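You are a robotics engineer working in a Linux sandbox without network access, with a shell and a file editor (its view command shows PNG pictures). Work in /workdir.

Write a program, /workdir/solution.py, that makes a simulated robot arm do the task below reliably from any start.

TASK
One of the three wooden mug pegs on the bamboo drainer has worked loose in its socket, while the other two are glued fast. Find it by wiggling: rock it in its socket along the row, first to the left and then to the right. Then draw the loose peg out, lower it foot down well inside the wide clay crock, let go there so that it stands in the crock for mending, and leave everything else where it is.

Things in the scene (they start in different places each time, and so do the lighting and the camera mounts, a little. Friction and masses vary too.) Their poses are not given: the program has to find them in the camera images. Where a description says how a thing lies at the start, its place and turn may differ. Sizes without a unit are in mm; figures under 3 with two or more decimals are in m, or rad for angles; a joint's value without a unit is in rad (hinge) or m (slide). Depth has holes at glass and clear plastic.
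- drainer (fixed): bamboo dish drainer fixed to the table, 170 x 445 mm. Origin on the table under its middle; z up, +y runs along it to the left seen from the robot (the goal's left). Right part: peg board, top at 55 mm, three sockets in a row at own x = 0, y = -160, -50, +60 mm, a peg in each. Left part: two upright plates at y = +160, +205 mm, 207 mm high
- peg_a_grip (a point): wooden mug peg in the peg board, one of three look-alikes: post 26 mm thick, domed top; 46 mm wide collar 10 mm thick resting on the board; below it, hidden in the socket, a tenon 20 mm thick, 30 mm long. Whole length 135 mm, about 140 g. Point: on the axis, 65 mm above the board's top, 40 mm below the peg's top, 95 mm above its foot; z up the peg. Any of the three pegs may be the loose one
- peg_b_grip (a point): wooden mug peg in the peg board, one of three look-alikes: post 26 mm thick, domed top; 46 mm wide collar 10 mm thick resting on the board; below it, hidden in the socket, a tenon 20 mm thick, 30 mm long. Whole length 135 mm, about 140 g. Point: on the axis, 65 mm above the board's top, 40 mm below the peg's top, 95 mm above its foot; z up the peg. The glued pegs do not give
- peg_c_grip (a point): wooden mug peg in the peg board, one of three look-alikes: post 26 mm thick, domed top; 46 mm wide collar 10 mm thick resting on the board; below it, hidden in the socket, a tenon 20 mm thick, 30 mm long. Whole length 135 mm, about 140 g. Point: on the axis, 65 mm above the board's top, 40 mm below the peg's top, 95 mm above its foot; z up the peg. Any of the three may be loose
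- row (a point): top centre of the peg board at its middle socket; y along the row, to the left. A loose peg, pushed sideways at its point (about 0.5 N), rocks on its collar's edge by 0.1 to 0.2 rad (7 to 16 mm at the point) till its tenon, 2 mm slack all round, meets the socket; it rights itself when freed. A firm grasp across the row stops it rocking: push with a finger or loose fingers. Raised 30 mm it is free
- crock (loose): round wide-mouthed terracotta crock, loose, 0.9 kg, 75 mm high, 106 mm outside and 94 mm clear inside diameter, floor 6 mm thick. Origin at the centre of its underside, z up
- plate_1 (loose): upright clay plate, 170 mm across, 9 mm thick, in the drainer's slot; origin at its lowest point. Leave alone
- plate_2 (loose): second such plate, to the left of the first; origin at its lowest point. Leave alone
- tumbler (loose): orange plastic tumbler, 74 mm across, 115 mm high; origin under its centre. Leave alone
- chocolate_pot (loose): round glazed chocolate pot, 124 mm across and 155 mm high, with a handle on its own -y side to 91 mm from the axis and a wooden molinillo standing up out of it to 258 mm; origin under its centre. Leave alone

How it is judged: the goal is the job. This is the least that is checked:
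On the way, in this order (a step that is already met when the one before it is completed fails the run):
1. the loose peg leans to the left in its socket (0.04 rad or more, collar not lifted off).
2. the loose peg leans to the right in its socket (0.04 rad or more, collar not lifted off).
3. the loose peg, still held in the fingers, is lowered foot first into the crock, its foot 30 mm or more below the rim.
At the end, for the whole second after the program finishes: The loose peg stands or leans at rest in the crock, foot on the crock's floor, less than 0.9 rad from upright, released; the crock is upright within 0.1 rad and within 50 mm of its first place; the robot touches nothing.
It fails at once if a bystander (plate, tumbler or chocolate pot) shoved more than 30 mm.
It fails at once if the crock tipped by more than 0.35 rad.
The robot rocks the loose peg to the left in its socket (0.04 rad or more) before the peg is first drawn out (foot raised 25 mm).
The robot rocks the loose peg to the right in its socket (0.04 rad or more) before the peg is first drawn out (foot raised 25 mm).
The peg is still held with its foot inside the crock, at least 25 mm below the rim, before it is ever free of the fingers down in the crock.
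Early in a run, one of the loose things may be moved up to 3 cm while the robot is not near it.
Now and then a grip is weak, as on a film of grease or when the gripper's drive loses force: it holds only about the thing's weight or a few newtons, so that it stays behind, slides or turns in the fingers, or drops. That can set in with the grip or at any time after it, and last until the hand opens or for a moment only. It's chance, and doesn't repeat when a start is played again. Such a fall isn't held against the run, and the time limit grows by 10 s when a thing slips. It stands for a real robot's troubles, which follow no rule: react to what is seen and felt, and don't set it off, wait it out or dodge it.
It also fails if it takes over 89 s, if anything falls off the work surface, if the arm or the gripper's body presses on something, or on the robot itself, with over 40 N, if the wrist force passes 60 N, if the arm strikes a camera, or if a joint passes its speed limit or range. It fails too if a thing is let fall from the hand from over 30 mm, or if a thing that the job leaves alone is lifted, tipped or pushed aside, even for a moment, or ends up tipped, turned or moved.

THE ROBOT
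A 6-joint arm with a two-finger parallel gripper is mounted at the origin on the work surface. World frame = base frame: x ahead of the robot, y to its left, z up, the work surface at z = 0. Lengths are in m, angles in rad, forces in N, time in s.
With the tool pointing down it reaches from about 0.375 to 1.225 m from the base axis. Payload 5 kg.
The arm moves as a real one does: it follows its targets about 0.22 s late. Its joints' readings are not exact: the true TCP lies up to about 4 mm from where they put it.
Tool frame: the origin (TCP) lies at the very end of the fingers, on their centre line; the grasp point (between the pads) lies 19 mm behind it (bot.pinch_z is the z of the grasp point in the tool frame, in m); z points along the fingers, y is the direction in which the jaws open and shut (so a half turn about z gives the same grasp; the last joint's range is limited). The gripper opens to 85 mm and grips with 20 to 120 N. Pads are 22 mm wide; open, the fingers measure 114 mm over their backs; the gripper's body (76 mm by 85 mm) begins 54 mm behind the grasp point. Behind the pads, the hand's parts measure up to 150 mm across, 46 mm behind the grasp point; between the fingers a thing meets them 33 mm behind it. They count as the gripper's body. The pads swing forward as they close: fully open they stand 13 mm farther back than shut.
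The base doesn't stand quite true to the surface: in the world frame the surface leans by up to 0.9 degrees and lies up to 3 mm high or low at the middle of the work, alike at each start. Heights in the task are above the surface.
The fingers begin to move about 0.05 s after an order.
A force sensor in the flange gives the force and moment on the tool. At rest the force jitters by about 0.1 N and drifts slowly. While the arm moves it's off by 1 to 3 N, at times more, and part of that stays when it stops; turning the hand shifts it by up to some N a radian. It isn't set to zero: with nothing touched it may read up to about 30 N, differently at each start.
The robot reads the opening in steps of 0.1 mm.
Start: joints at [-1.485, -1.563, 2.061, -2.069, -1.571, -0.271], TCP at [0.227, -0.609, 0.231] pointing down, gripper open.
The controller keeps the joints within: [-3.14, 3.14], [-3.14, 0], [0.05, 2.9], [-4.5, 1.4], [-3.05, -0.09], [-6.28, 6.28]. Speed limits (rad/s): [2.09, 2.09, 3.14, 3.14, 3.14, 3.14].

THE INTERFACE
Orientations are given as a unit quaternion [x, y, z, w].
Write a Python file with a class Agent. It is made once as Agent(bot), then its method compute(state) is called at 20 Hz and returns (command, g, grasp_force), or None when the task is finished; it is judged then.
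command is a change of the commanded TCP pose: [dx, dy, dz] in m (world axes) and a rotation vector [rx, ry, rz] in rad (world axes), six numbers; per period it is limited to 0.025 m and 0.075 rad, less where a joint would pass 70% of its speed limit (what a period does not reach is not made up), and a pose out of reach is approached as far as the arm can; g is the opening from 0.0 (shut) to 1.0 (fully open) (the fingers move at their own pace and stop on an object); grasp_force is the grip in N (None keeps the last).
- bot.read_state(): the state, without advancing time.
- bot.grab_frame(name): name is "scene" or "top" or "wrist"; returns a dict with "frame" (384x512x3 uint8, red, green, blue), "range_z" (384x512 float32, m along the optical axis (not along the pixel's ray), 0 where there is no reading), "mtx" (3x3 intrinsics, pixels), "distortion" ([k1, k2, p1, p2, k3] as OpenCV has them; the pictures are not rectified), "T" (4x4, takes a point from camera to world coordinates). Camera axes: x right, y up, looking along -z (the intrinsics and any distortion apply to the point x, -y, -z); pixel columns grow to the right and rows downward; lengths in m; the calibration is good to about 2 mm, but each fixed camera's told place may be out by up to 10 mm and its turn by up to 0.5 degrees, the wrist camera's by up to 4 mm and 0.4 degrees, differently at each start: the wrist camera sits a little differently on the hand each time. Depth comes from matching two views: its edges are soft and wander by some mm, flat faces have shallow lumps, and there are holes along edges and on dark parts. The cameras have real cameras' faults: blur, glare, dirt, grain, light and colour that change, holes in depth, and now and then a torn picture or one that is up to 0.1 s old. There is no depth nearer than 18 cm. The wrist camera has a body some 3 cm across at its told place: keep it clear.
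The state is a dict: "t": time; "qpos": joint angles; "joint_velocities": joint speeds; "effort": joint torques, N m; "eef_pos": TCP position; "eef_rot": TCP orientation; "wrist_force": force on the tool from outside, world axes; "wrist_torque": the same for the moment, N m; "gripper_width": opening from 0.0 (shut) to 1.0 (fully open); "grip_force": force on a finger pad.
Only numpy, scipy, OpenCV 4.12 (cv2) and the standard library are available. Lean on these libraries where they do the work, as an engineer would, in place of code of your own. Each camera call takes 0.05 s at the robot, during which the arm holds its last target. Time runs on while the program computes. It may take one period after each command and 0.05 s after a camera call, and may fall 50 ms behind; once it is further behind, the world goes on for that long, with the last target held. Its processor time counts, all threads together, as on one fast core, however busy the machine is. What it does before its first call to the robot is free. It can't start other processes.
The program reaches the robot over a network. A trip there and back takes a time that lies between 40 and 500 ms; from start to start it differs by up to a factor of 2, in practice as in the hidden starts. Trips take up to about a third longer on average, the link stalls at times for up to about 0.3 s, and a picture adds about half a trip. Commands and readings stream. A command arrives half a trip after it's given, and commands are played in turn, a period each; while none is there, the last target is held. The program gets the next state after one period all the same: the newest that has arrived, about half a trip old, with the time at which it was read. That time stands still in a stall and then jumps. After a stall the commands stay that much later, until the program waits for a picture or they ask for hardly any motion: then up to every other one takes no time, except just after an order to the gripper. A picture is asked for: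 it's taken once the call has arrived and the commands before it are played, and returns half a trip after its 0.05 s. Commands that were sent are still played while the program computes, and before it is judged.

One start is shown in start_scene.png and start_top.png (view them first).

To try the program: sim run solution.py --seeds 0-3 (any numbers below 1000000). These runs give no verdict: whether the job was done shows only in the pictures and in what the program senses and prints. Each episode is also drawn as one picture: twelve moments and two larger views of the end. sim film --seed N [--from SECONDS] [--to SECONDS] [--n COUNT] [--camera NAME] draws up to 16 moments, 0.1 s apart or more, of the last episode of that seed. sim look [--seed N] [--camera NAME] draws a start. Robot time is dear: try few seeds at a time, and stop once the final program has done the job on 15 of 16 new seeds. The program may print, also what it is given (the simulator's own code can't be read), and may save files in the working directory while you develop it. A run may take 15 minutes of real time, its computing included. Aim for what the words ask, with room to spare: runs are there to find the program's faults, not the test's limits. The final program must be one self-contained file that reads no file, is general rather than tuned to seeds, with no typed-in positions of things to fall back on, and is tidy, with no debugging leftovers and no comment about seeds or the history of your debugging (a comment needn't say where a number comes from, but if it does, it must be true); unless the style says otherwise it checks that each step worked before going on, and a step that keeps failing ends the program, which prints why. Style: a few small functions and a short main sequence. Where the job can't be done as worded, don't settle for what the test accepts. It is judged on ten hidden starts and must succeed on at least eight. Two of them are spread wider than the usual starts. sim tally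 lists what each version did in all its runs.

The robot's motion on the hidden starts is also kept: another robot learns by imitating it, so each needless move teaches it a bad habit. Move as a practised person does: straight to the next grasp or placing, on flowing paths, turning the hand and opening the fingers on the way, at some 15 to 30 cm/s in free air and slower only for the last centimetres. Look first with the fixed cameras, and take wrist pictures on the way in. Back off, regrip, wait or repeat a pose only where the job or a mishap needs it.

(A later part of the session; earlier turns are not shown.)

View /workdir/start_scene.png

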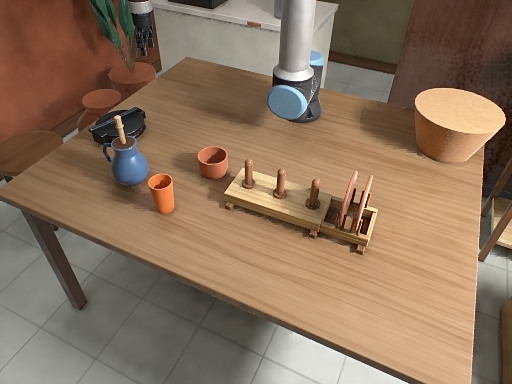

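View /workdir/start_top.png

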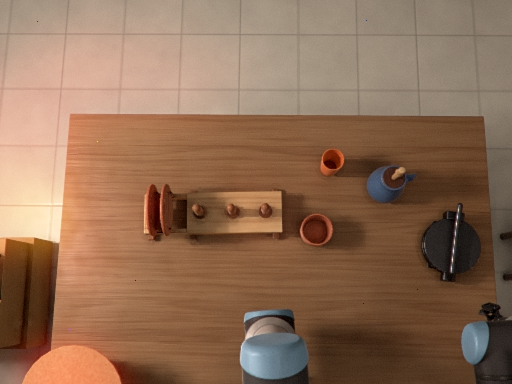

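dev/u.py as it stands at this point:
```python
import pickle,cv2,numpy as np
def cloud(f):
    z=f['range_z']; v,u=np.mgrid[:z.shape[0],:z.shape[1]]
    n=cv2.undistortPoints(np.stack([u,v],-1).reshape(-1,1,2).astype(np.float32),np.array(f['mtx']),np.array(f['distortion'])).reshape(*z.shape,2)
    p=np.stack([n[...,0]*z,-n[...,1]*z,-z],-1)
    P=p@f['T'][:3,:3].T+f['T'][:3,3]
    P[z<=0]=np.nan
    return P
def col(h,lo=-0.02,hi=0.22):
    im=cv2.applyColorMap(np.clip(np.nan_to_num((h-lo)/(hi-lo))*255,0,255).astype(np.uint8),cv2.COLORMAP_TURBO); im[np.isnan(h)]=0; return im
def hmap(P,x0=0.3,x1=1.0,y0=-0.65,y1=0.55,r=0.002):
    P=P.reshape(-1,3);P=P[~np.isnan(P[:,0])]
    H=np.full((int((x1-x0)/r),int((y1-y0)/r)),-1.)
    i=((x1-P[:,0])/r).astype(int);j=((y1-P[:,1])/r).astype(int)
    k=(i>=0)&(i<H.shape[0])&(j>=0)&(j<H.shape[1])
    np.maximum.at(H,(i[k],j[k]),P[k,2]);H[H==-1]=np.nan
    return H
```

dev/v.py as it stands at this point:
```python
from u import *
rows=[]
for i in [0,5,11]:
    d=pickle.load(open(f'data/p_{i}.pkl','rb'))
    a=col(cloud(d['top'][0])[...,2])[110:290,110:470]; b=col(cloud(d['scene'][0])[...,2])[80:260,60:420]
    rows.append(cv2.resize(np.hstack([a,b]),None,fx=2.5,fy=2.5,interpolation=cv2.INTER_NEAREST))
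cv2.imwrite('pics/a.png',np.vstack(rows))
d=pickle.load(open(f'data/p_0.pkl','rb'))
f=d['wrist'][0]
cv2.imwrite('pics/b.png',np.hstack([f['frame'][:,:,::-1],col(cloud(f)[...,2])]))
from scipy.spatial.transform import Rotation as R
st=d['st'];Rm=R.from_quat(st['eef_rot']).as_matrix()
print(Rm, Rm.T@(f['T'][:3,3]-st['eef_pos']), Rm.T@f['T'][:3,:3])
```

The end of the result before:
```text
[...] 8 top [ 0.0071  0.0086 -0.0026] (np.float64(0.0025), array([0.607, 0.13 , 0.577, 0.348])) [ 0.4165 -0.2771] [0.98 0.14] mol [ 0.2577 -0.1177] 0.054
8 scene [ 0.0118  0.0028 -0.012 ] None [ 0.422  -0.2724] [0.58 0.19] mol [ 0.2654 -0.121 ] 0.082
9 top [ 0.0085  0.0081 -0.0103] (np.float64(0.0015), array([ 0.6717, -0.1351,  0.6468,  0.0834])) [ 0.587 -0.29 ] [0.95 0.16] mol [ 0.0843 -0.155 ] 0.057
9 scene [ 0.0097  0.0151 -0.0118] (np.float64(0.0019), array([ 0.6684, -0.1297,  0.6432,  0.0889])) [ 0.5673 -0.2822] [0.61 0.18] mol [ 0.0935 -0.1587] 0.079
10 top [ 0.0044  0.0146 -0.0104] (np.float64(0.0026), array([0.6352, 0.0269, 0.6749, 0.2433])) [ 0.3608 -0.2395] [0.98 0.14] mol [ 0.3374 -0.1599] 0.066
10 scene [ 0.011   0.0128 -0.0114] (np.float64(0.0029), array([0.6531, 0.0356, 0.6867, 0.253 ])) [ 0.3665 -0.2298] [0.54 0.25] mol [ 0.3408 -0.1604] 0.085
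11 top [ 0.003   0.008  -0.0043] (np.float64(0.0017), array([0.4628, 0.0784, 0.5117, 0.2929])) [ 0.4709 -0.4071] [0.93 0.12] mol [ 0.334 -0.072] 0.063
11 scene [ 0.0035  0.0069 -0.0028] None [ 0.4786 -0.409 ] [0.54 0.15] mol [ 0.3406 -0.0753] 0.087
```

```bash
cd /workdir; cat dev/per.py | sed '/^if __name__/,$d' > dev/exp1.py; cat >> dev/exp1.py <<'E'
import pickle,os
from scipy.spatial.transform import Rotation as R
def down(yaw): return R.from_euler('z',yaw)*R.from_euler('x',np.pi)
class Agent:
    def __init__(s,bot):
        s.bot=bot; s.gen=s.main(); s.log=[]; s.shots=[]; s.g=1.0; s.tag=''; s.F=20
    def compute(s,st):
        s.st=st
        if not s.log: s.p=st['eef_pos'].copy(); s.r=R.from_quat(st['eef_rot'])
        s.log.append(dict(st,cmd=s.p.copy(),tag=s.tag))
        c=next(s.gen,None)
        if c is None: pickle.dump((s.log,s.shots),open('data/e_%d.pkl'%len([f for f in os.listdir('data') if f[0]=='e']),'wb'))
        return c
    def to(s,p,r=None):
        r=s.r if r is None else r
        c=np.r_[p-s.p,(r*s.r.inv()).as_rotvec()]; s.p=np.array(p); s.r=r
        return c,s.g,s.F
    def move(s,p,r=None,v=0.2):
        p0,r0=s.p,s.r; r=r0 if r is None else r; w=(r*r0.inv()).as_rotvec()
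        n=int(max(np.linalg.norm(p-p0)/v,0.6)*20)
        for i in range(1,n+1):
            u=(1-np.cos(np.pi*i/n))/2
            yield s.to(p0+u*(p-p0),R.from_rotvec(u*w)*r0)
    def wait(s,n):
        for _ in range(n): yield s.to(s.p)
    def shot(s,cam='wrist'):
        f=s.bot.grab_frame(cam); s.shots.append((s.tag,f,s.bot.read_state())); return f
    def main(s):
        p,pl=level(cloud(s.shot('top'))); row=find_row(p)[1]; crock=find_crock(p)[0]
        left=np.r_[(row[2]-row[0])/0.22,0]; r=down(np.arctan2(left[1],left[0])-np.pi/2)
        s.g=40/85
        for k in range(3):
            s.tag=f'go{k}'
            yield from s.move(np.r_[row[k],0.24],r)
            s.shot(); yield from s.wait(10)
            q,pl=level(cloud(s.shot()))
            c=q[(np.linalg.norm(q[:,:2]-row[k],axis=1)<0.04)&(q[:,2]>0.145)]
            xy=np.median(c[:,:2],0); z=xy@pl[:2]+pl[2]; print(k,row[k],xy,pl,c[:,2].max())
            yield from s.move(np.r_[xy,z+0.19]); s.shot()
            s.tag=f'down{k}'
            yield from s.move(np.r_[xy,z+0.118],v=0.08); yield from s.wait(10)
            f0=s.st['wrist_force']; mid=s.p.copy(); s.shot()
            for sg in (1,-1):
                s.tag=f'push{k}{sg}'
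                while abs((s.st['wrist_force']-f0)@left)<4 and (s.p-mid)@left*sg<0.02:
                    yield s.to(s.p+sg*left*0.0004)
                yield from s.wait(8); s.shot()
                s.tag=f'back{k}{sg}'
                yield from s.move(mid); yield from s.wait(6)
            s.tag=f'up{k}'
            yield from s.move(np.r_[xy,0.22],v=0.12)
        s.tag='crock'
        yield from s.move(np.r_[crock,0.2]); yield from s.wait(10); s.shot()
        s.shots.append(('left',left,None))
E
sim run dev/exp1.py --seeds 0; ls pics
cat > dev/l1.py <<'E'
import pickle,numpy as np,sys
from u import *
np.set_printoptions(precision=2,suppress=True,linewidth=200)
log,shots=pickle.load(open('data/e_%s.pkl'%sys.argv[1],'rb')); left=shots[-1][1]
last=None
for i,l in enumerate(log):
    if l['tag'][:4] in('push','back'):
        if l['tag']!=last and l['tag'][:4]=='push' and l['tag'][5]=='1': p0=l['cmd'];f0=l['wrist_force'];t0=l['wrist_torque']
        last=l['tag']
        if i%2==0: print(l['tag'],'%.2f cmd %.1f pos %.1f'%(l['t'],(l['cmd']-p0)@left*1e3,(l['eef_pos']-p0)@left*1e3),l['wrist_force']-f0,(l['wrist_torque']-t0)*10,'gf %.2f w %.1f'%(l['grip_force'],l['gripper_width']*85))
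ims=[np.hstack([f['frame'][:,:,::-1],col(cloud(f)[...,2])]) for t,f,_ in shots[1:-1]]
sel=[1,2,3,4,5,13,15,18]
cv2.imwrite('pics/a.png',np.vstack([np.hstack([ims[sel[i]],ims[sel[i+1]]]) for i in range(0,8,2)]))
E
python3 dev/l1.py 0
```

View /workdir/pics/a.png

```text
seed 0: ran (43.53 s, 0.06 s of it while the program computed)
  peaks (forces smoothed over 0.04 s; joint_speed as a share of its limit): {'wrist_N': 56.36, 'joint_speed': 0.3}
  printed:
    0 [ 0.49586961 -0.01654678] [ 0.49821524 -0.01938412] [ 0.01398239  0.01232621 -0.00783261] 0.16170081813391662
    1 [0.51887772 0.09102007] [0.52135717 0.08914094] [ 0.01484689  0.01373226 -0.00905031] 0.16140739278002714
    2 [0.54188583 0.19858691] [0.54424922 0.19767552] [ 0.01501832  0.0152297  -0.01028056] 0.16198049695845318
seed 0 drawn, picture: /workdir/pics/film_13_0.png
1 run
a.png
b.png
film_13_0.png
look_1.png
look_2.png
look_3.png
m_scene.png
m_top.png
push01 7.21 cmd 0.0 pos -0.4 [0. 0. 0.] [0. 0. 0.] gf 0.00 w 40.1
push01 7.29 cmd 0.8 pos -0.4 [ 0.06  0.43 -0.21] [ 0.09 -0.14  0.  ] gf 0.00 w 40.1
push01 7.41 cmd 1.6 pos -0.4 [-0.01 -0.07  0.05] [-0.03 -0.07 -0.07] gf 0.00 w 40.1
push01 7.50 cmd 2.4 pos -0.1 [ 0.45 -0.23  0.03] [-0.02 -0.12  0.07] gf 0.00 w 40.1
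push01 7.60 cmd 3.2 pos 0.4 [ 0.59 -0.02 -0.19] [-0.02 -0.24 -0.03] gf 0.00 w 40.1
push01 7.71 cmd 4.0 pos 1.1 [ 0.55  0.1  -0.31] [-0.08 -0.3   0.04] gf 0.00 w 40.1
push01 7.79 cmd 4.8 pos 1.7 [ 0.82  0.23 -0.53] [-0.  -0.2 -0.1] gf 0.00 w 40.1
push01 7.91 cmd 5.6 pos 2.6 [ 0.73 -0.1  -0.16] [-0.21 -0.26 -0.03] gf 0.00 w 40.1
push01 8.01 cmd 6.4 pos 3.4 [ 0.48 -0.53 -0.12] [-0.15 -0.22 -0.14] gf 0.00 w 40.1
push01 8.09 cmd 7.2 pos 4.1 [ 0.68 -0.01 -0.07] [-0.07 -0.31 -0.09] gf 0.00 w 40.1
push01 8.20 cmd 8.0 pos 5.0 [ 0.6  -0.48 -0.2 ] [-0.16 -0.2  -0.04] gf 0.00 w 40.1
push01 8.31 cmd 8.8 pos 5.8 [ 0.16 -0.71  0.08] [-0.19 -0.15 -0.03] gf 0.00 w 40.1
push01 8.40 cmd 9.6 pos 6.6 [ 0.19 -0.86  0.03] [-0.29 -0.06 -0.06] gf 0.00 w 40.1
push01 8.49 cmd 10.4 pos 7.2 [-0.91 -6.2  -0.6 ] [-14.69   3.93   0.09] gf 2.86 w 40.1
push01 8.61 cmd 10.4 pos 7.6 [ -4.49 -19.37  -2.53] [-49.    12.46   0.73] gf 9.57 w 40.1
push01 8.69 cmd 10.4 pos 7.7 [ -6.87 -27.75  -3.48] [-71.75  18.56   1.09] gf 14.02 w 40.1
push01 8.80 cmd 10.4 pos 8.0 [ -9.24 -37.93  -4.89] [-98.44  25.56   1.51] gf 19.25 w 40.1
push01 8.91 cmd 10.4 pos 8.1 [-10.84 -42.99  -5.36] [-111.4    29.27    1.71] gf 21.81 w 40.1
back01 9.30 cmd 9.7 pos 8.1 [-11.81 -45.82  -5.54] [-118.93   31.76    1.78] gf 23.30 w 40.1
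back01 9.40 cmd 7.7 pos 8.1 [-11.63 -45.89  -5.64] [-119.04   31.88    1.8 ] gf 23.32 w 40.1
back01 9.45 cmd 5.0 pos 8.1 [-11.75 -45.47  -5.67] [-118.35   31.56    1.8 ] gf 23.16 w 40.1
back01 9.59 cmd 2.3 pos 7.8 [ -8.69 -35.12  -4.5 ] [-91.18  23.82   1.38] gf 17.81 w 40.1
back01 9.71 cmd 0.3 pos 7.4 [ -3.7  -15.64  -2.41] [-39.5   10.49   0.49] gf 7.71 w 40.1
back01 9.82 cmd -0.4 pos 6.5 [ 0.79 -0.3  -0.36] [ 0.06 -0.28 -0.05] gf 0.00 w 40.1
back01 9.89 cmd -0.4 pos 4.9 [-0.07 -0.55 -0.12] [-0.11 -0.16 -0.08] gf 0.00 w 40.1
back01 10.01 cmd -0.4 pos 2.4 [ 0.07 -0.16 -0.61] [-0.24 -0.03 -0.13] gf 0.00 w 40.1
back01 10.11 cmd -0.4 pos 0.9 [ 0.35  0.32 -0.  ] [-0.06 -0.12 -0.07] gf 0.00 w 40.1
push0-1 10.21 cmd -1.2 pos 0.1 [ 0.64  0.32 -0.51] [ 0.05 -0.24 -0.04] gf 0.00 w 40.1
push0-1 10.32 cmd -2.0 pos -0.2 [ 0.7  -0.18 -0.32] [-0.05 -0.22 -0.09] gf 0.00 w 40.1
push0-1 10.41 cmd -2.8 pos -0.4 [ 0.52  0.25 -0.25] [ 0.05 -0.35 -0.01] gf 0.00 w 40.1
push0-1 10.51 cmd -3.6 pos -0.9 [ 0.76  0.41 -0.21] [ 0.19 -0.24 -0.05] gf 0.00 w 40.1
push0-1 10.59 cmd -4.4 pos -1.4 [ 0.92  0.44 -0.07] [ 0.13 -0.17 -0.07] gf 0.00 w 40.1
push0-1 10.71 cmd -5.2 pos -2.2 [ 0.75  0.05 -0.16] [ 0.08 -0.25 -0.01] gf 0.00 w 40.1
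push0-1 10.79 cmd -6.0 pos -2.9 [ 0.21 -0.05 -0.14] [ 0.08 -0.21 -0.1 ] gf 0.00 w 40.1
push0-1 10.91 cmd -6.8 pos -3.8 [ 1.09  0.28 -0.18] [ 0.07 -0.35 -0.04] gf 0.00 w 40.1
push0-1 11.01 cmd -7.6 pos -4.6 [ 0.73  0.29 -0.59] [-0.02 -0.32 -0.05] gf 0.00 w 40.1
push0-1 11.11 cmd -8.4 pos -5.4 [ 0.26  0.04 -0.68] [-0.05 -0.13  0.02] gf 0.00 w 40.1
push0-1 11.19 cmd -9.2 pos -6.0 [ 0.21  0.32 -0.73] [-0.05 -0.16  0.04] gf 0.00 w 40.1
push0-1 11.31 cmd -10.0 pos -7.0 [ 0.09  0.03 -0.78] [0.   0.02 0.02] gf 0.00 w 40.1
push0-1 11.41 cmd -10.8 pos -7.6 [2.62 8.25 0.47] [23.56 -6.14 -0.58] gf 4.33 w 40.1
push0-1 11.51 cmd -10.8 pos -7.8 [ 5.96 19.29  1.32] [ 52.51 -15.39  -1.18] gf 9.90 w 40.1
push0-1 11.61 cmd -10.8 pos -8.1 [ 9.29 29.87  2.56] [ 81.24 -24.87  -2.  ] gf 15.47 w 40.1
push0-1 11.70 cmd -10.8 pos -8.3 [12.42 38.14  2.96] [103.73 -32.68  -2.52] gf 19.86 w 40.1
push0-1 11.79 cmd -10.8 pos -8.4 [14.52 42.6   2.83] [115.26 -37.22  -3.03] gf 22.18 w 40.1
back0-1 12.19 cmd -10.1 pos -8.4 [15.84 45.86  3.16] [123.93 -40.97  -3.31] gf 23.90 w 40.1
back0-1 12.29 cmd -8.2 pos -8.4 [15.66 45.79  3.29] [123.88 -41.03  -3.29] gf 23.91 w 40.1
back0-1 12.39 cmd -5.6 pos -8.4 [15.24 44.07  3.29] [119.61 -39.11  -3.16] gf 22.97 w 40.1
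back0-1 12.47 cmd -3.0 pos -8.1 [12.58 36.32  2.71] [ 98.44 -32.91  -2.66] gf 18.89 w 40.1
back0-1 12.59 cmd -1.1 pos -7.6 [ 5.5  13.43 -0.12] [ 35.79 -13.66  -1.05] gf 6.86 w 40.1
back0-1 12.68 cmd -0.4 pos -6.8 [ 0.58 -0.35 -0.65] [-0.4  -0.09 -0.06] gf 0.00 w 40.1
back0-1 12.78 cmd -0.4 pos -4.8 [ 0.54  0.06 -0.15] [-0.08 -0.31 -0.11] gf 0.00 w 40.1
back0-1 12.88 cmd -0.4 pos -2.8 [ 0.44 -0.26 -0.09] [ 0.04 -0.17 -0.12] gf 0.00 w 40.1
back0-1 12.98 cmd -0.4 pos -1.5 [ 0.57 -0.8  -0.07] [-0.25 -0.34 -0.05] gf 0.00 w 40.1
push11 18.11 cmd 0.0 pos -0.4 [0. 0. 0.] [0. 0. 0.] gf 0.00 w 40.1
push11 18.22 cmd 0.8 pos -0.4 [ 0.05 -0.15  0.11] [-0.06  0.06 -0.01] gf 0.00 w 40.1
push11 18.32 cmd 1.6 pos -0.4 [-0.03 -0.31  0.13] [-0.1   0.06  0.08] gf 0.00 w 40.1
push11 18.38 cmd 2.4 pos -0.2 [-0.19 -0.04  0.24] [-0.1   0.05  0.11] gf 0.00 w 40.1
push11 18.52 cmd 3.2 pos 0.4 [-0.02 -0.57  0.24] [-0.18  0.03 -0.01] gf 0.00 w 40.1
push11 18.62 cmd 4.0 pos 1.0 [-0.21 -0.27 -0.5 ] [-0.11  0.14 -0.05] gf 0.00 w 40.1
push11 18.73 cmd 4.8 pos 1.5 [-0.33 -0.4  -0.24] [-0.29  0.13  0.09] gf 0.00 w 40.1
push11 18.82 cmd 5.6 pos 2.1 [-0.3  -0.1  -0.26] [-0.28  0.09 -0.02] gf 0.00 w 40.1
push11 18.93 cmd 6.4 pos 2.9 [ 0.23 -0.96 -0.26] [-0.4  -0.07 -0.09] gf 0.00 w 40.1
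push11 19.00 cmd 7.2 pos 3.5 [-0.12 -1.5  -0.36] [-0.49 -0.   -0.06] gf 0.00 w 40.1
push11 19.11 cmd 8.0 pos 4.4 [ 0.25 -1.1  -0.14] [-0.27 -0.05 -0.06] gf 0.00 w 40.1
push11 19.23 cmd 8.8 pos 5.3 [ 0.12 -0.59 -0.02] [-0.25  0.06 -0.01] gf 0.00 w 40.1
push11 19.32 cmd 9.6 pos 6.0 [-0.17 -0.79 -0.74] [-0.36  0.16  0.05] gf 0.00 w 40.1
push11 19.43 cmd 10.4 pos 6.9 [-0.22 -1.06 -0.64] [-1.51  0.44  0.05] gf 0.30 w 40.1
push11 19.50 cmd 10.8 pos 7.2 [ -3.27 -11.     0.74] [-27.74   8.48   0.36] gf 5.35 w 40.1
push11 19.62 cmd 10.8 pos 7.5 [ -7.47 -23.53   3.44] [-62.15  21.     0.52] gf 12.11 w 40.1
push11 19.73 cmd 10.8 pos 7.8 [-12.42 -36.49   6.37] [-96.79  34.08   0.87] gf 18.93 w 40.1
push11 19.82 cmd 10.8 pos 7.9 [-15.68 -44.74   7.86] [-118.51   42.36    0.98] gf 23.19 w 40.1
back11 20.22 cmd 10.6 pos 8.1 [-18.88 -52.61   9.66] [-140.39   51.22    1.1 ] gf 27.52 w 40.2
back11 20.31 cmd 9.2 pos 8.1 [-19.06 -52.45   9.53] [-140.62   51.38    1.08] gf 27.59 w 40.2
back11 20.41 cmd 6.6 pos 8.1 [-18.94 -51.96   9.54] [-139.65   51.      1.15] gf 27.37 w 40.2
back11 20.52 cmd 3.8 pos 7.9 [-16.17 -46.7    7.8 ] [-124.6    43.94    1.11] gf 24.33 w 40.2
back11 20.60 cmd 1.2 pos 7.6 [-10.75 -33.28   5.06] [-88.28  30.45   0.84] gf 17.23 w 40.1
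back11 20.71 cmd -0.2 pos 7.0 [-1.17 -4.76 -0.35] [-12.49   3.95   0.15] gf 2.47 w 40.1
back11 20.82 cmd -0.4 pos 5.2 [-0.18 -0.36 -0.24] [-0.11  0.04 -0.04] gf 0.00 w 40.1
back11 20.91 cmd -0.4 pos 3.0 [-0.18 -0.28 -1.01] [-0.35  0.16  0.01] gf 0.00 w 40.1
back11 21.02 cmd -0.4 pos 1.1 [-0.23  0.1  -0.18] [-0.2   0.1  -0.02] gf 0.00 w 40.1
push1-1 21.11 cmd -0.8 pos 0.3 [ 0.18 -0.29 -0.01] [-0.15  0.14  0.08] gf 0.00 w 40.1
push1-1 21.22 cmd -1.6 pos -0.1 [ 0.42 -0.2   0.03] [-0.07 -0.03 -0.02] gf 0.00 w 40.1
push1-1 21.29 cmd -2.4 pos -0.3 [ 0.24  0.25 -0.35] [ 0.04  0.09 -0.07] gf 0.00 w 40.1
push1-1 21.42 cmd -3.2 pos -0.7 [-0.01  0.41 -0.05] [ 0.13 -0.08  0.01] gf 0.00 w 40.1
push1-1 21.52 cmd -4.0 pos -1.2 [ 0.01  0.18 -0.21] [0.06 0.05 0.03] gf 0.00 w 40.1
push1-1 21.58 cmd -4.8 pos -1.7 [ 0.05  0.3  -0.81] [ 0.02 -0.02  0.04] gf 0.00 w 40.1
push1-1 21.71 cmd -5.6 pos -2.6 [ 0.07  0.2  -0.89] [0.01 0.01 0.03] gf 0.00 w 40.1
push1-1 21.81 cmd -6.4 pos -3.4 [ 0.34  0.4  -0.58] [ 0.09 -0.07  0.02] gf 0.00 w 40.1
push1-1 21.91 cmd -7.2 pos -4.2 [0.26 0.03 0.02] [-0.03 -0.04 -0.03] gf 0.00 w 40.1
push1-1 22.01 cmd -8.0 pos -5.0 [ 0.05  0.42 -0.16] [0.01 0.1  0.02] gf 0.00 w 40.1
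push1-1 22.12 cmd -8.8 pos -5.9 [ 0.26 -0.06 -0.32] [ 0.1   0.09 -0.02] gf 0.00 w 40.1
push1-1 22.15 cmd -9.6 pos -6.1 [-0.17  0.3  -0.62] [-0.04  0.05  0.01] gf 0.00 w 40.1
push1-1 22.15 cmd -10.4 pos -6.1 [-0.17  0.3  -0.62] [-0.04  0.05  0.01] gf 0.00 w 40.1
push1-1 22.42 cmd -10.8 pos -7.8 [ 3.54 10.43 -1.72] [27.93 -9.55 -0.71] gf 5.33 w 40.1
push1-1 22.52 cmd -10.8 pos -7.9 [ 5.66 15.45 -2.93] [ 40.22 -15.33  -1.23] gf 7.80 w 40.1
push1-1 22.61 cmd -10.8 pos -8.0 [ 7.71 20.86 -4.28] [ 55.49 -21.61  -1.77] gf 10.89 w 40.1
push1-1 22.70 cmd -10.8 pos -8.2 [11.52 28.92 -6.46] [ 76.58 -30.93  -2.48] gf 15.17 w 40.1
back1-1 23.10 cmd -10.6 pos -8.5 [ 18.81  44.29 -10.55] [116.38 -50.34  -4.11] gf 23.37 w 40.1
back1-1 23.18 cmd -9.3 pos -8.5 [ 18.71  44.28 -10.48] [116.99 -50.68  -4.14] gf 23.49 w 40.1
back1-1 23.28 cmd -6.9 pos -8.6 [ 18.91  44.16 -10.48] [116.97 -50.64  -4.13] gf 23.48 w 40.1
back1-1 23.39 cmd -4.3 pos -8.4 [16.77 40.44 -9.61] [107.16 -45.39  -3.8 ] gf 21.37 w 40.1
back1-1 23.50 cmd -1.9 pos -8.0 [10.2  23.89 -5.84] [ 63.35 -27.12  -2.14] gf 12.59 w 40.1
back1-1 23.59 cmd -0.6 pos -7.4 [ 2.1   2.43 -0.91] [ 7.72 -3.74 -0.32] gf 1.56 w 40.1
back1-1 23.70 cmd -0.4 pos -5.7 [-0.6  -0.68  0.17] [-0.24  0.17  0.11] gf 0.00 w 40.1
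back1-1 23.79 cmd -0.4 pos -3.7 [ 0.09 -0.38 -0.26] [-0.16 -0.03  0.  ] gf 0.00 w 40.1
back1-1 23.90 cmd -0.4 pos -2.0 [ 0.14 -0.4  -0.63] [-0.16  0.13  0.02] gf 0.00 w 40.1
push21 29.67 cmd 0.4 pos -0.4 [-0.   -0.23 -0.06] [0.08 0.12 0.11] gf 0.00 w 40.1
push21 29.77 cmd 1.2 pos -0.4 [-0.11 -0.04  0.27] [0.1  0.12 0.04] gf 0.00 w 40.1
push21 29.85 cmd 2.0 pos -0.3 [ 0.36  0.1  -0.02] [0.   0.06 0.04] gf 0.00 w 40.1
push21 29.95 cmd 2.8 pos 0.1 [-0.12 -0.14 -0.02] [ 0.13  0.15 -0.07] gf 0.00 w 40.1
push21 30.06 cmd 3.6 pos 0.7 [ 0.15 -0.36  0.46] [-0.05  0.11 -0.01] gf 0.00 w 40.1
push21 30.15 cmd 4.4 pos 1.3 [-0.16 -0.58  0.58] [ 0.08  0.04 -0.04] gf 0.00 w 40.1
push21 30.15 cmd 5.2 pos 1.3 [-0.16 -0.58  0.58] [ 0.08  0.04 -0.04] gf 0.00 w 40.1
push21 30.38 cmd 6.0 pos 3.0 [ 0.53 -0.27 -0.11] [-0.01 -0.02  0.05] gf 0.00 w 40.1
push21 30.47 cmd 6.8 pos 3.5 [ 0.53 -0.42 -0.02] [-0.02  0.02 -0.04] gf 0.00 w 40.1
push21 30.57 cmd 7.6 pos 4.0 [ 0.22 -1.06  0.02] [-0.12 -0.   -0.08] gf 0.00 w 40.1
push21 30.68 cmd 8.4 pos 4.7 [ 0.11 -0.68  0.22] [-0.09  0.1   0.02] gf 0.00 w 40.1
push21 30.77 cmd 9.2 pos 5.3 [ 0.12 -0.23  0.26] [-0.02  0.14 -0.  ] gf 0.00 w 40.1
push21 30.88 cmd 10.0 pos 6.1 [ 0.   -0.72  0.5 ] [ 0.   -0.04 -0.03] gf 0.00 w 40.1
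push21 30.98 cmd 10.8 pos 6.9 [-0.53 -1.33  0.71] [-1.07  0.39 -0.05] gf 0.19 w 40.1
push21 31.07 cmd 11.6 pos 7.7 [-0.42 -1.42  0.55] [-1.48  0.52 -0.04] gf 0.24 w 40.1
push21 31.17 cmd 12.4 pos 8.4 [-0.06 -1.39  0.74] [-2.02  0.55 -0.  ] gf 0.33 w 40.1
push21 31.27 cmd 13.2 pos 9.3 [ 0.29 -1.1   0.02] [-2.04  0.48 -0.06] gf 0.34 w 40.1
push21 31.36 cmd 14.0 pos 9.9 [ 0.   -1.33  0.69] [-2.02  0.56 -0.01] gf 0.34 w 40.1
push21 31.48 cmd 14.8 pos 10.9 [-0.03 -1.25  0.65] [-2.01  0.57  0.06] gf 0.34 w 40.1
push21 31.57 cmd 15.6 pos 11.7 [-0.53 -1.62  0.7 ] [-1.97  0.56 -0.02] gf 0.33 w 40.1
push21 31.68 cmd 16.4 pos 12.5 [-0.23 -1.88  1.19] [-3.9   1.05  0.04] gf 0.67 w 40.1
push21 31.76 cmd 17.2 pos 13.1 [-0.59 -1.51  1.32] [-3.61  0.99  0.06] gf 0.63 w 40.1
push21 31.82 cmd 18.0 pos 13.6 [ 0.02 -1.75  1.58] [-3.61  1.    0.04] gf 0.63 w 40.1
push21 31.82 cmd 18.8 pos 13.6 [ 0.02 -1.75  1.58] [-3.61  1.    0.04] gf 0.63 w 40.1
push21 32.07 cmd 19.6 pos 15.6 [-0.12 -1.64  1.33] [-3.66  0.98 -0.03] gf 0.66 w 40.1
push21 32.17 cmd 20.0 pos 16.4 [-0.44 -2.05  1.65] [-3.97  1.04 -0.  ] gf 0.72 w 40.1
push21 32.24 cmd 20.0 pos 16.9 [-0.34 -1.66  1.08] [-3.67  1.08  0.13] gf 0.67 w 40.1
push21 32.35 cmd 20.0 pos 17.8 [-0.85 -1.63  1.28] [-3.79  1.11  0.05] gf 0.74 w 40.1
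push21 32.48 cmd 20.0 pos 18.7 [-0.35 -1.66  1.61] [-3.69  1.15  0.04] gf 0.69 w 40.1
back21 32.88 cmd 19.7 pos 19.9 [-0.46 -2.28  1.7 ] [-4.19  1.26 -0.02] gf 0.78 w 40.1
back21 32.98 cmd 17.0 pos 19.9 [-0.65 -2.09  1.86] [-4.29  1.2   0.14] gf 0.79 w 40.1
back21 33.08 cmd 12.4 pos 19.9 [-0.42 -2.3   1.87] [-4.1   1.14  0.11] gf 0.77 w 40.1
back21 33.17 cmd 7.2 pos 19.6 [ 0.06 -1.3   1.21] [-2.08  0.57  0.06] gf 0.43 w 40.1
back21 33.25 cmd 2.6 pos 18.6 [ 0.39 -0.29  0.09] [-0.28  0.18 -0.06] gf 0.10 w 40.1
back21 33.38 cmd -0.1 pos 15.1 [0.12 0.27 0.4 ] [-0.16  0.11  0.06] gf 0.13 w 40.1
back21 33.46 cmd -0.4 pos 11.7 [ 0.19  0.61 -0.45] [-0.39  0.27  0.03] gf 0.13 w 40.1
back21 33.58 cmd -0.4 pos 6.6 [ 0.47  0.22 -0.22] [-0.01  0.14  0.05] gf 0.00 w 40.1
back21 33.67 cmd -0.4 pos 3.3 [ 0.48 -0.39  0.44] [-0.22  0.13  0.03] gf 0.00 w 40.1
push2-1 33.77 cmd -0.8 pos 1.2 [ 0.55  0.08 -0.16] [-0.09  0.15  0.03] gf 0.00 w 40.1
push2-1 33.87 cmd -1.6 pos 0.2 [-0.01  0.08  0.44] [ 0.16  0.17 -0.03] gf 0.00 w 40.1
push2-1 33.97 cmd -2.4 pos -0.1 [-0.34 -0.17  0.24] [0.14 0.09 0.01] gf 0.00 w 40.1
push2-1 34.06 cmd -3.2 pos -0.5 [0.56 0.02 0.33] [0.15 0.01 0.07] gf 0.00 w 40.1
push2-1 34.15 cmd -4.0 pos -0.9 [0.57 0.17 0.36] [0.3  0.13 0.02] gf 0.00 w 40.1
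push2-1 34.27 cmd -4.8 pos -1.7 [0.41 0.08 0.24] [ 0.25  0.02 -0.  ] gf 0.00 w 40.1
push2-1 34.37 cmd -5.6 pos -2.5 [ 0.66 -0.25  0.33] [ 0.02 -0.1  -0.14] gf 0.00 w 40.1
push2-1 34.39 cmd -6.4 pos -2.7 [ 0.21 -0.1  -0.01] [ 0.15  0.   -0.01] gf 0.00 w 40.1
push2-1 34.58 cmd -7.2 pos -4.2 [ 0.28 -0.14  0.14] [ 0.2  -0.06  0.03] gf 0.00 w 40.1
push2-1 34.66 cmd -8.0 pos -4.8 [0.05 0.4  0.62] [0.28 0.02 0.04] gf 0.00 w 40.1
push2-1 34.77 cmd -8.8 pos -5.4 [0.6  0.47 0.68] [0.31 0.07 0.06] gf 0.01 w 40.1
push2-1 34.88 cmd -9.6 pos -6.0 [0.37 1.79 1.53] [ 3.41 -0.51  0.  ] gf 0.52 w 40.1
push2-1 34.95 cmd -10.4 pos -6.5 [0.65 1.03 0.8 ] [ 3.16 -0.53 -0.07] gf 0.51 w 40.1
push2-1 35.08 cmd -11.2 pos -7.5 [0.61 1.14 0.7 ] [ 3.33 -0.59 -0.  ] gf 0.53 w 40.1
push2-1 35.17 cmd -12.0 pos -8.3 [0.52 1.   0.57] [ 3.24 -0.48  0.01] gf 0.54 w 40.1
push2-1 35.28 cmd -12.8 pos -9.1 [-0.02  1.44  0.77] [ 3.26 -0.54 -0.06] gf 0.55 w 40.1
push2-1 35.36 cmd -13.6 pos -9.7 [0.33 1.09 1.2 ] [ 3.48 -0.55  0.  ] gf 0.59 w 40.1
push2-1 35.47 cmd -14.4 pos -10.6 [-0.11  0.68  1.1 ] [ 3.52 -0.52 -0.04] gf 0.60 w 40.1
push2-1 35.57 cmd -15.2 pos -11.4 [0.34 0.79 1.06] [ 3.45 -0.57 -0.1 ] gf 0.61 w 40.1
push2-1 35.67 cmd -16.0 pos -12.2 [0.65 0.94 1.05] [ 3.59 -0.66 -0.07] gf 0.61 w 40.1
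push2-1 35.74 cmd -16.8 pos -12.8 [0.08 1.   0.76] [ 3.6  -0.53 -0.01] gf 0.62 w 40.1
push2-1 35.88 cmd -17.6 pos -13.8 [-0.17  0.97  0.96] [ 3.56 -0.51 -0.04] gf 0.64 w 40.1
push2-1 35.98 cmd -18.4 pos -14.6 [0.29 0.84 1.62] [ 3.58 -0.52  0.01] gf 0.64 w 40.1
push2-1 36.08 cmd -19.2 pos -15.4 [0.48 1.23 1.66] [ 3.73 -0.68 -0.07] gf 0.64 w 40.1
push2-1 36.16 cmd -20.0 pos -16.1 [0.4  1.5  1.56] [ 4.   -0.77 -0.1 ] gf 0.70 w 40.1
push2-1 36.27 cmd -20.8 pos -17.0 [0.72 1.52 1.59] [ 3.71 -0.64 -0.01] gf 0.65 w 40.1
push2-1 36.38 cmd -20.8 pos -17.8 [0.37 1.2  1.53] [ 3.8  -0.62 -0.12] gf 0.68 w 40.1
push2-1 36.48 cmd -20.8 pos -18.6 [0.76 1.58 1.32] [ 4.07 -0.65 -0.03] gf 0.72 w 40.1
push2-1 36.58 cmd -20.8 pos -19.4 [0.29 1.71 1.42] [ 4.13 -0.72 -0.04] gf 0.73 w 40.1
push2-1 36.67 cmd -20.8 pos -20.1 [0.07 1.49 1.25] [ 3.86 -0.56  0.06] gf 0.71 w 40.1
back2-1 37.06 cmd -19.4 pos -20.7 [0.63 1.89 1.67] [ 4.56 -0.72 -0.03] gf 0.84 w 40.1
back2-1 37.17 cmd -15.7 pos -20.7 [0.42 1.63 1.72] [ 4.62 -0.76 -0.03] gf 0.85 w 40.1
back2-1 37.28 cmd -10.6 pos -20.5 [0.32 1.23 1.2 ] [ 3.43 -0.6  -0.02] gf 0.65 w 40.1
back2-1 37.38 cmd -5.5 pos -19.8 [ 0.71 -0.02  0.68] [ 0.93 -0.22  0.01] gf 0.21 w 40.1
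back2-1 37.48 cmd -1.8 pos -17.4 [-0.1  -0.9  -0.23] [ 0.36 -0.08  0.01] gf 0.12 w 40.1
back2-1 37.58 cmd -0.4 pos -13.6 [ 0.06 -0.75 -0.59] [ 0.38  0.01 -0.  ] gf 0.12 w 40.1
back2-1 37.68 cmd -0.4 pos -9.2 [-0.6  -0.67  0.23] [0.07 0.41 0.03] gf 0.00 w 40.1
back2-1 37.77 cmd -0.4 pos -5.5 [-0.26 -0.77  0.25] [0.19 0.13 0.05] gf 0.00 w 40.1
back2-1 37.88 cmd -0.4 pos -2.7 [ 0.04 -0.43  0.24] [ 0.18  0.1  -0.02] gf 0.00 w 40.1
```

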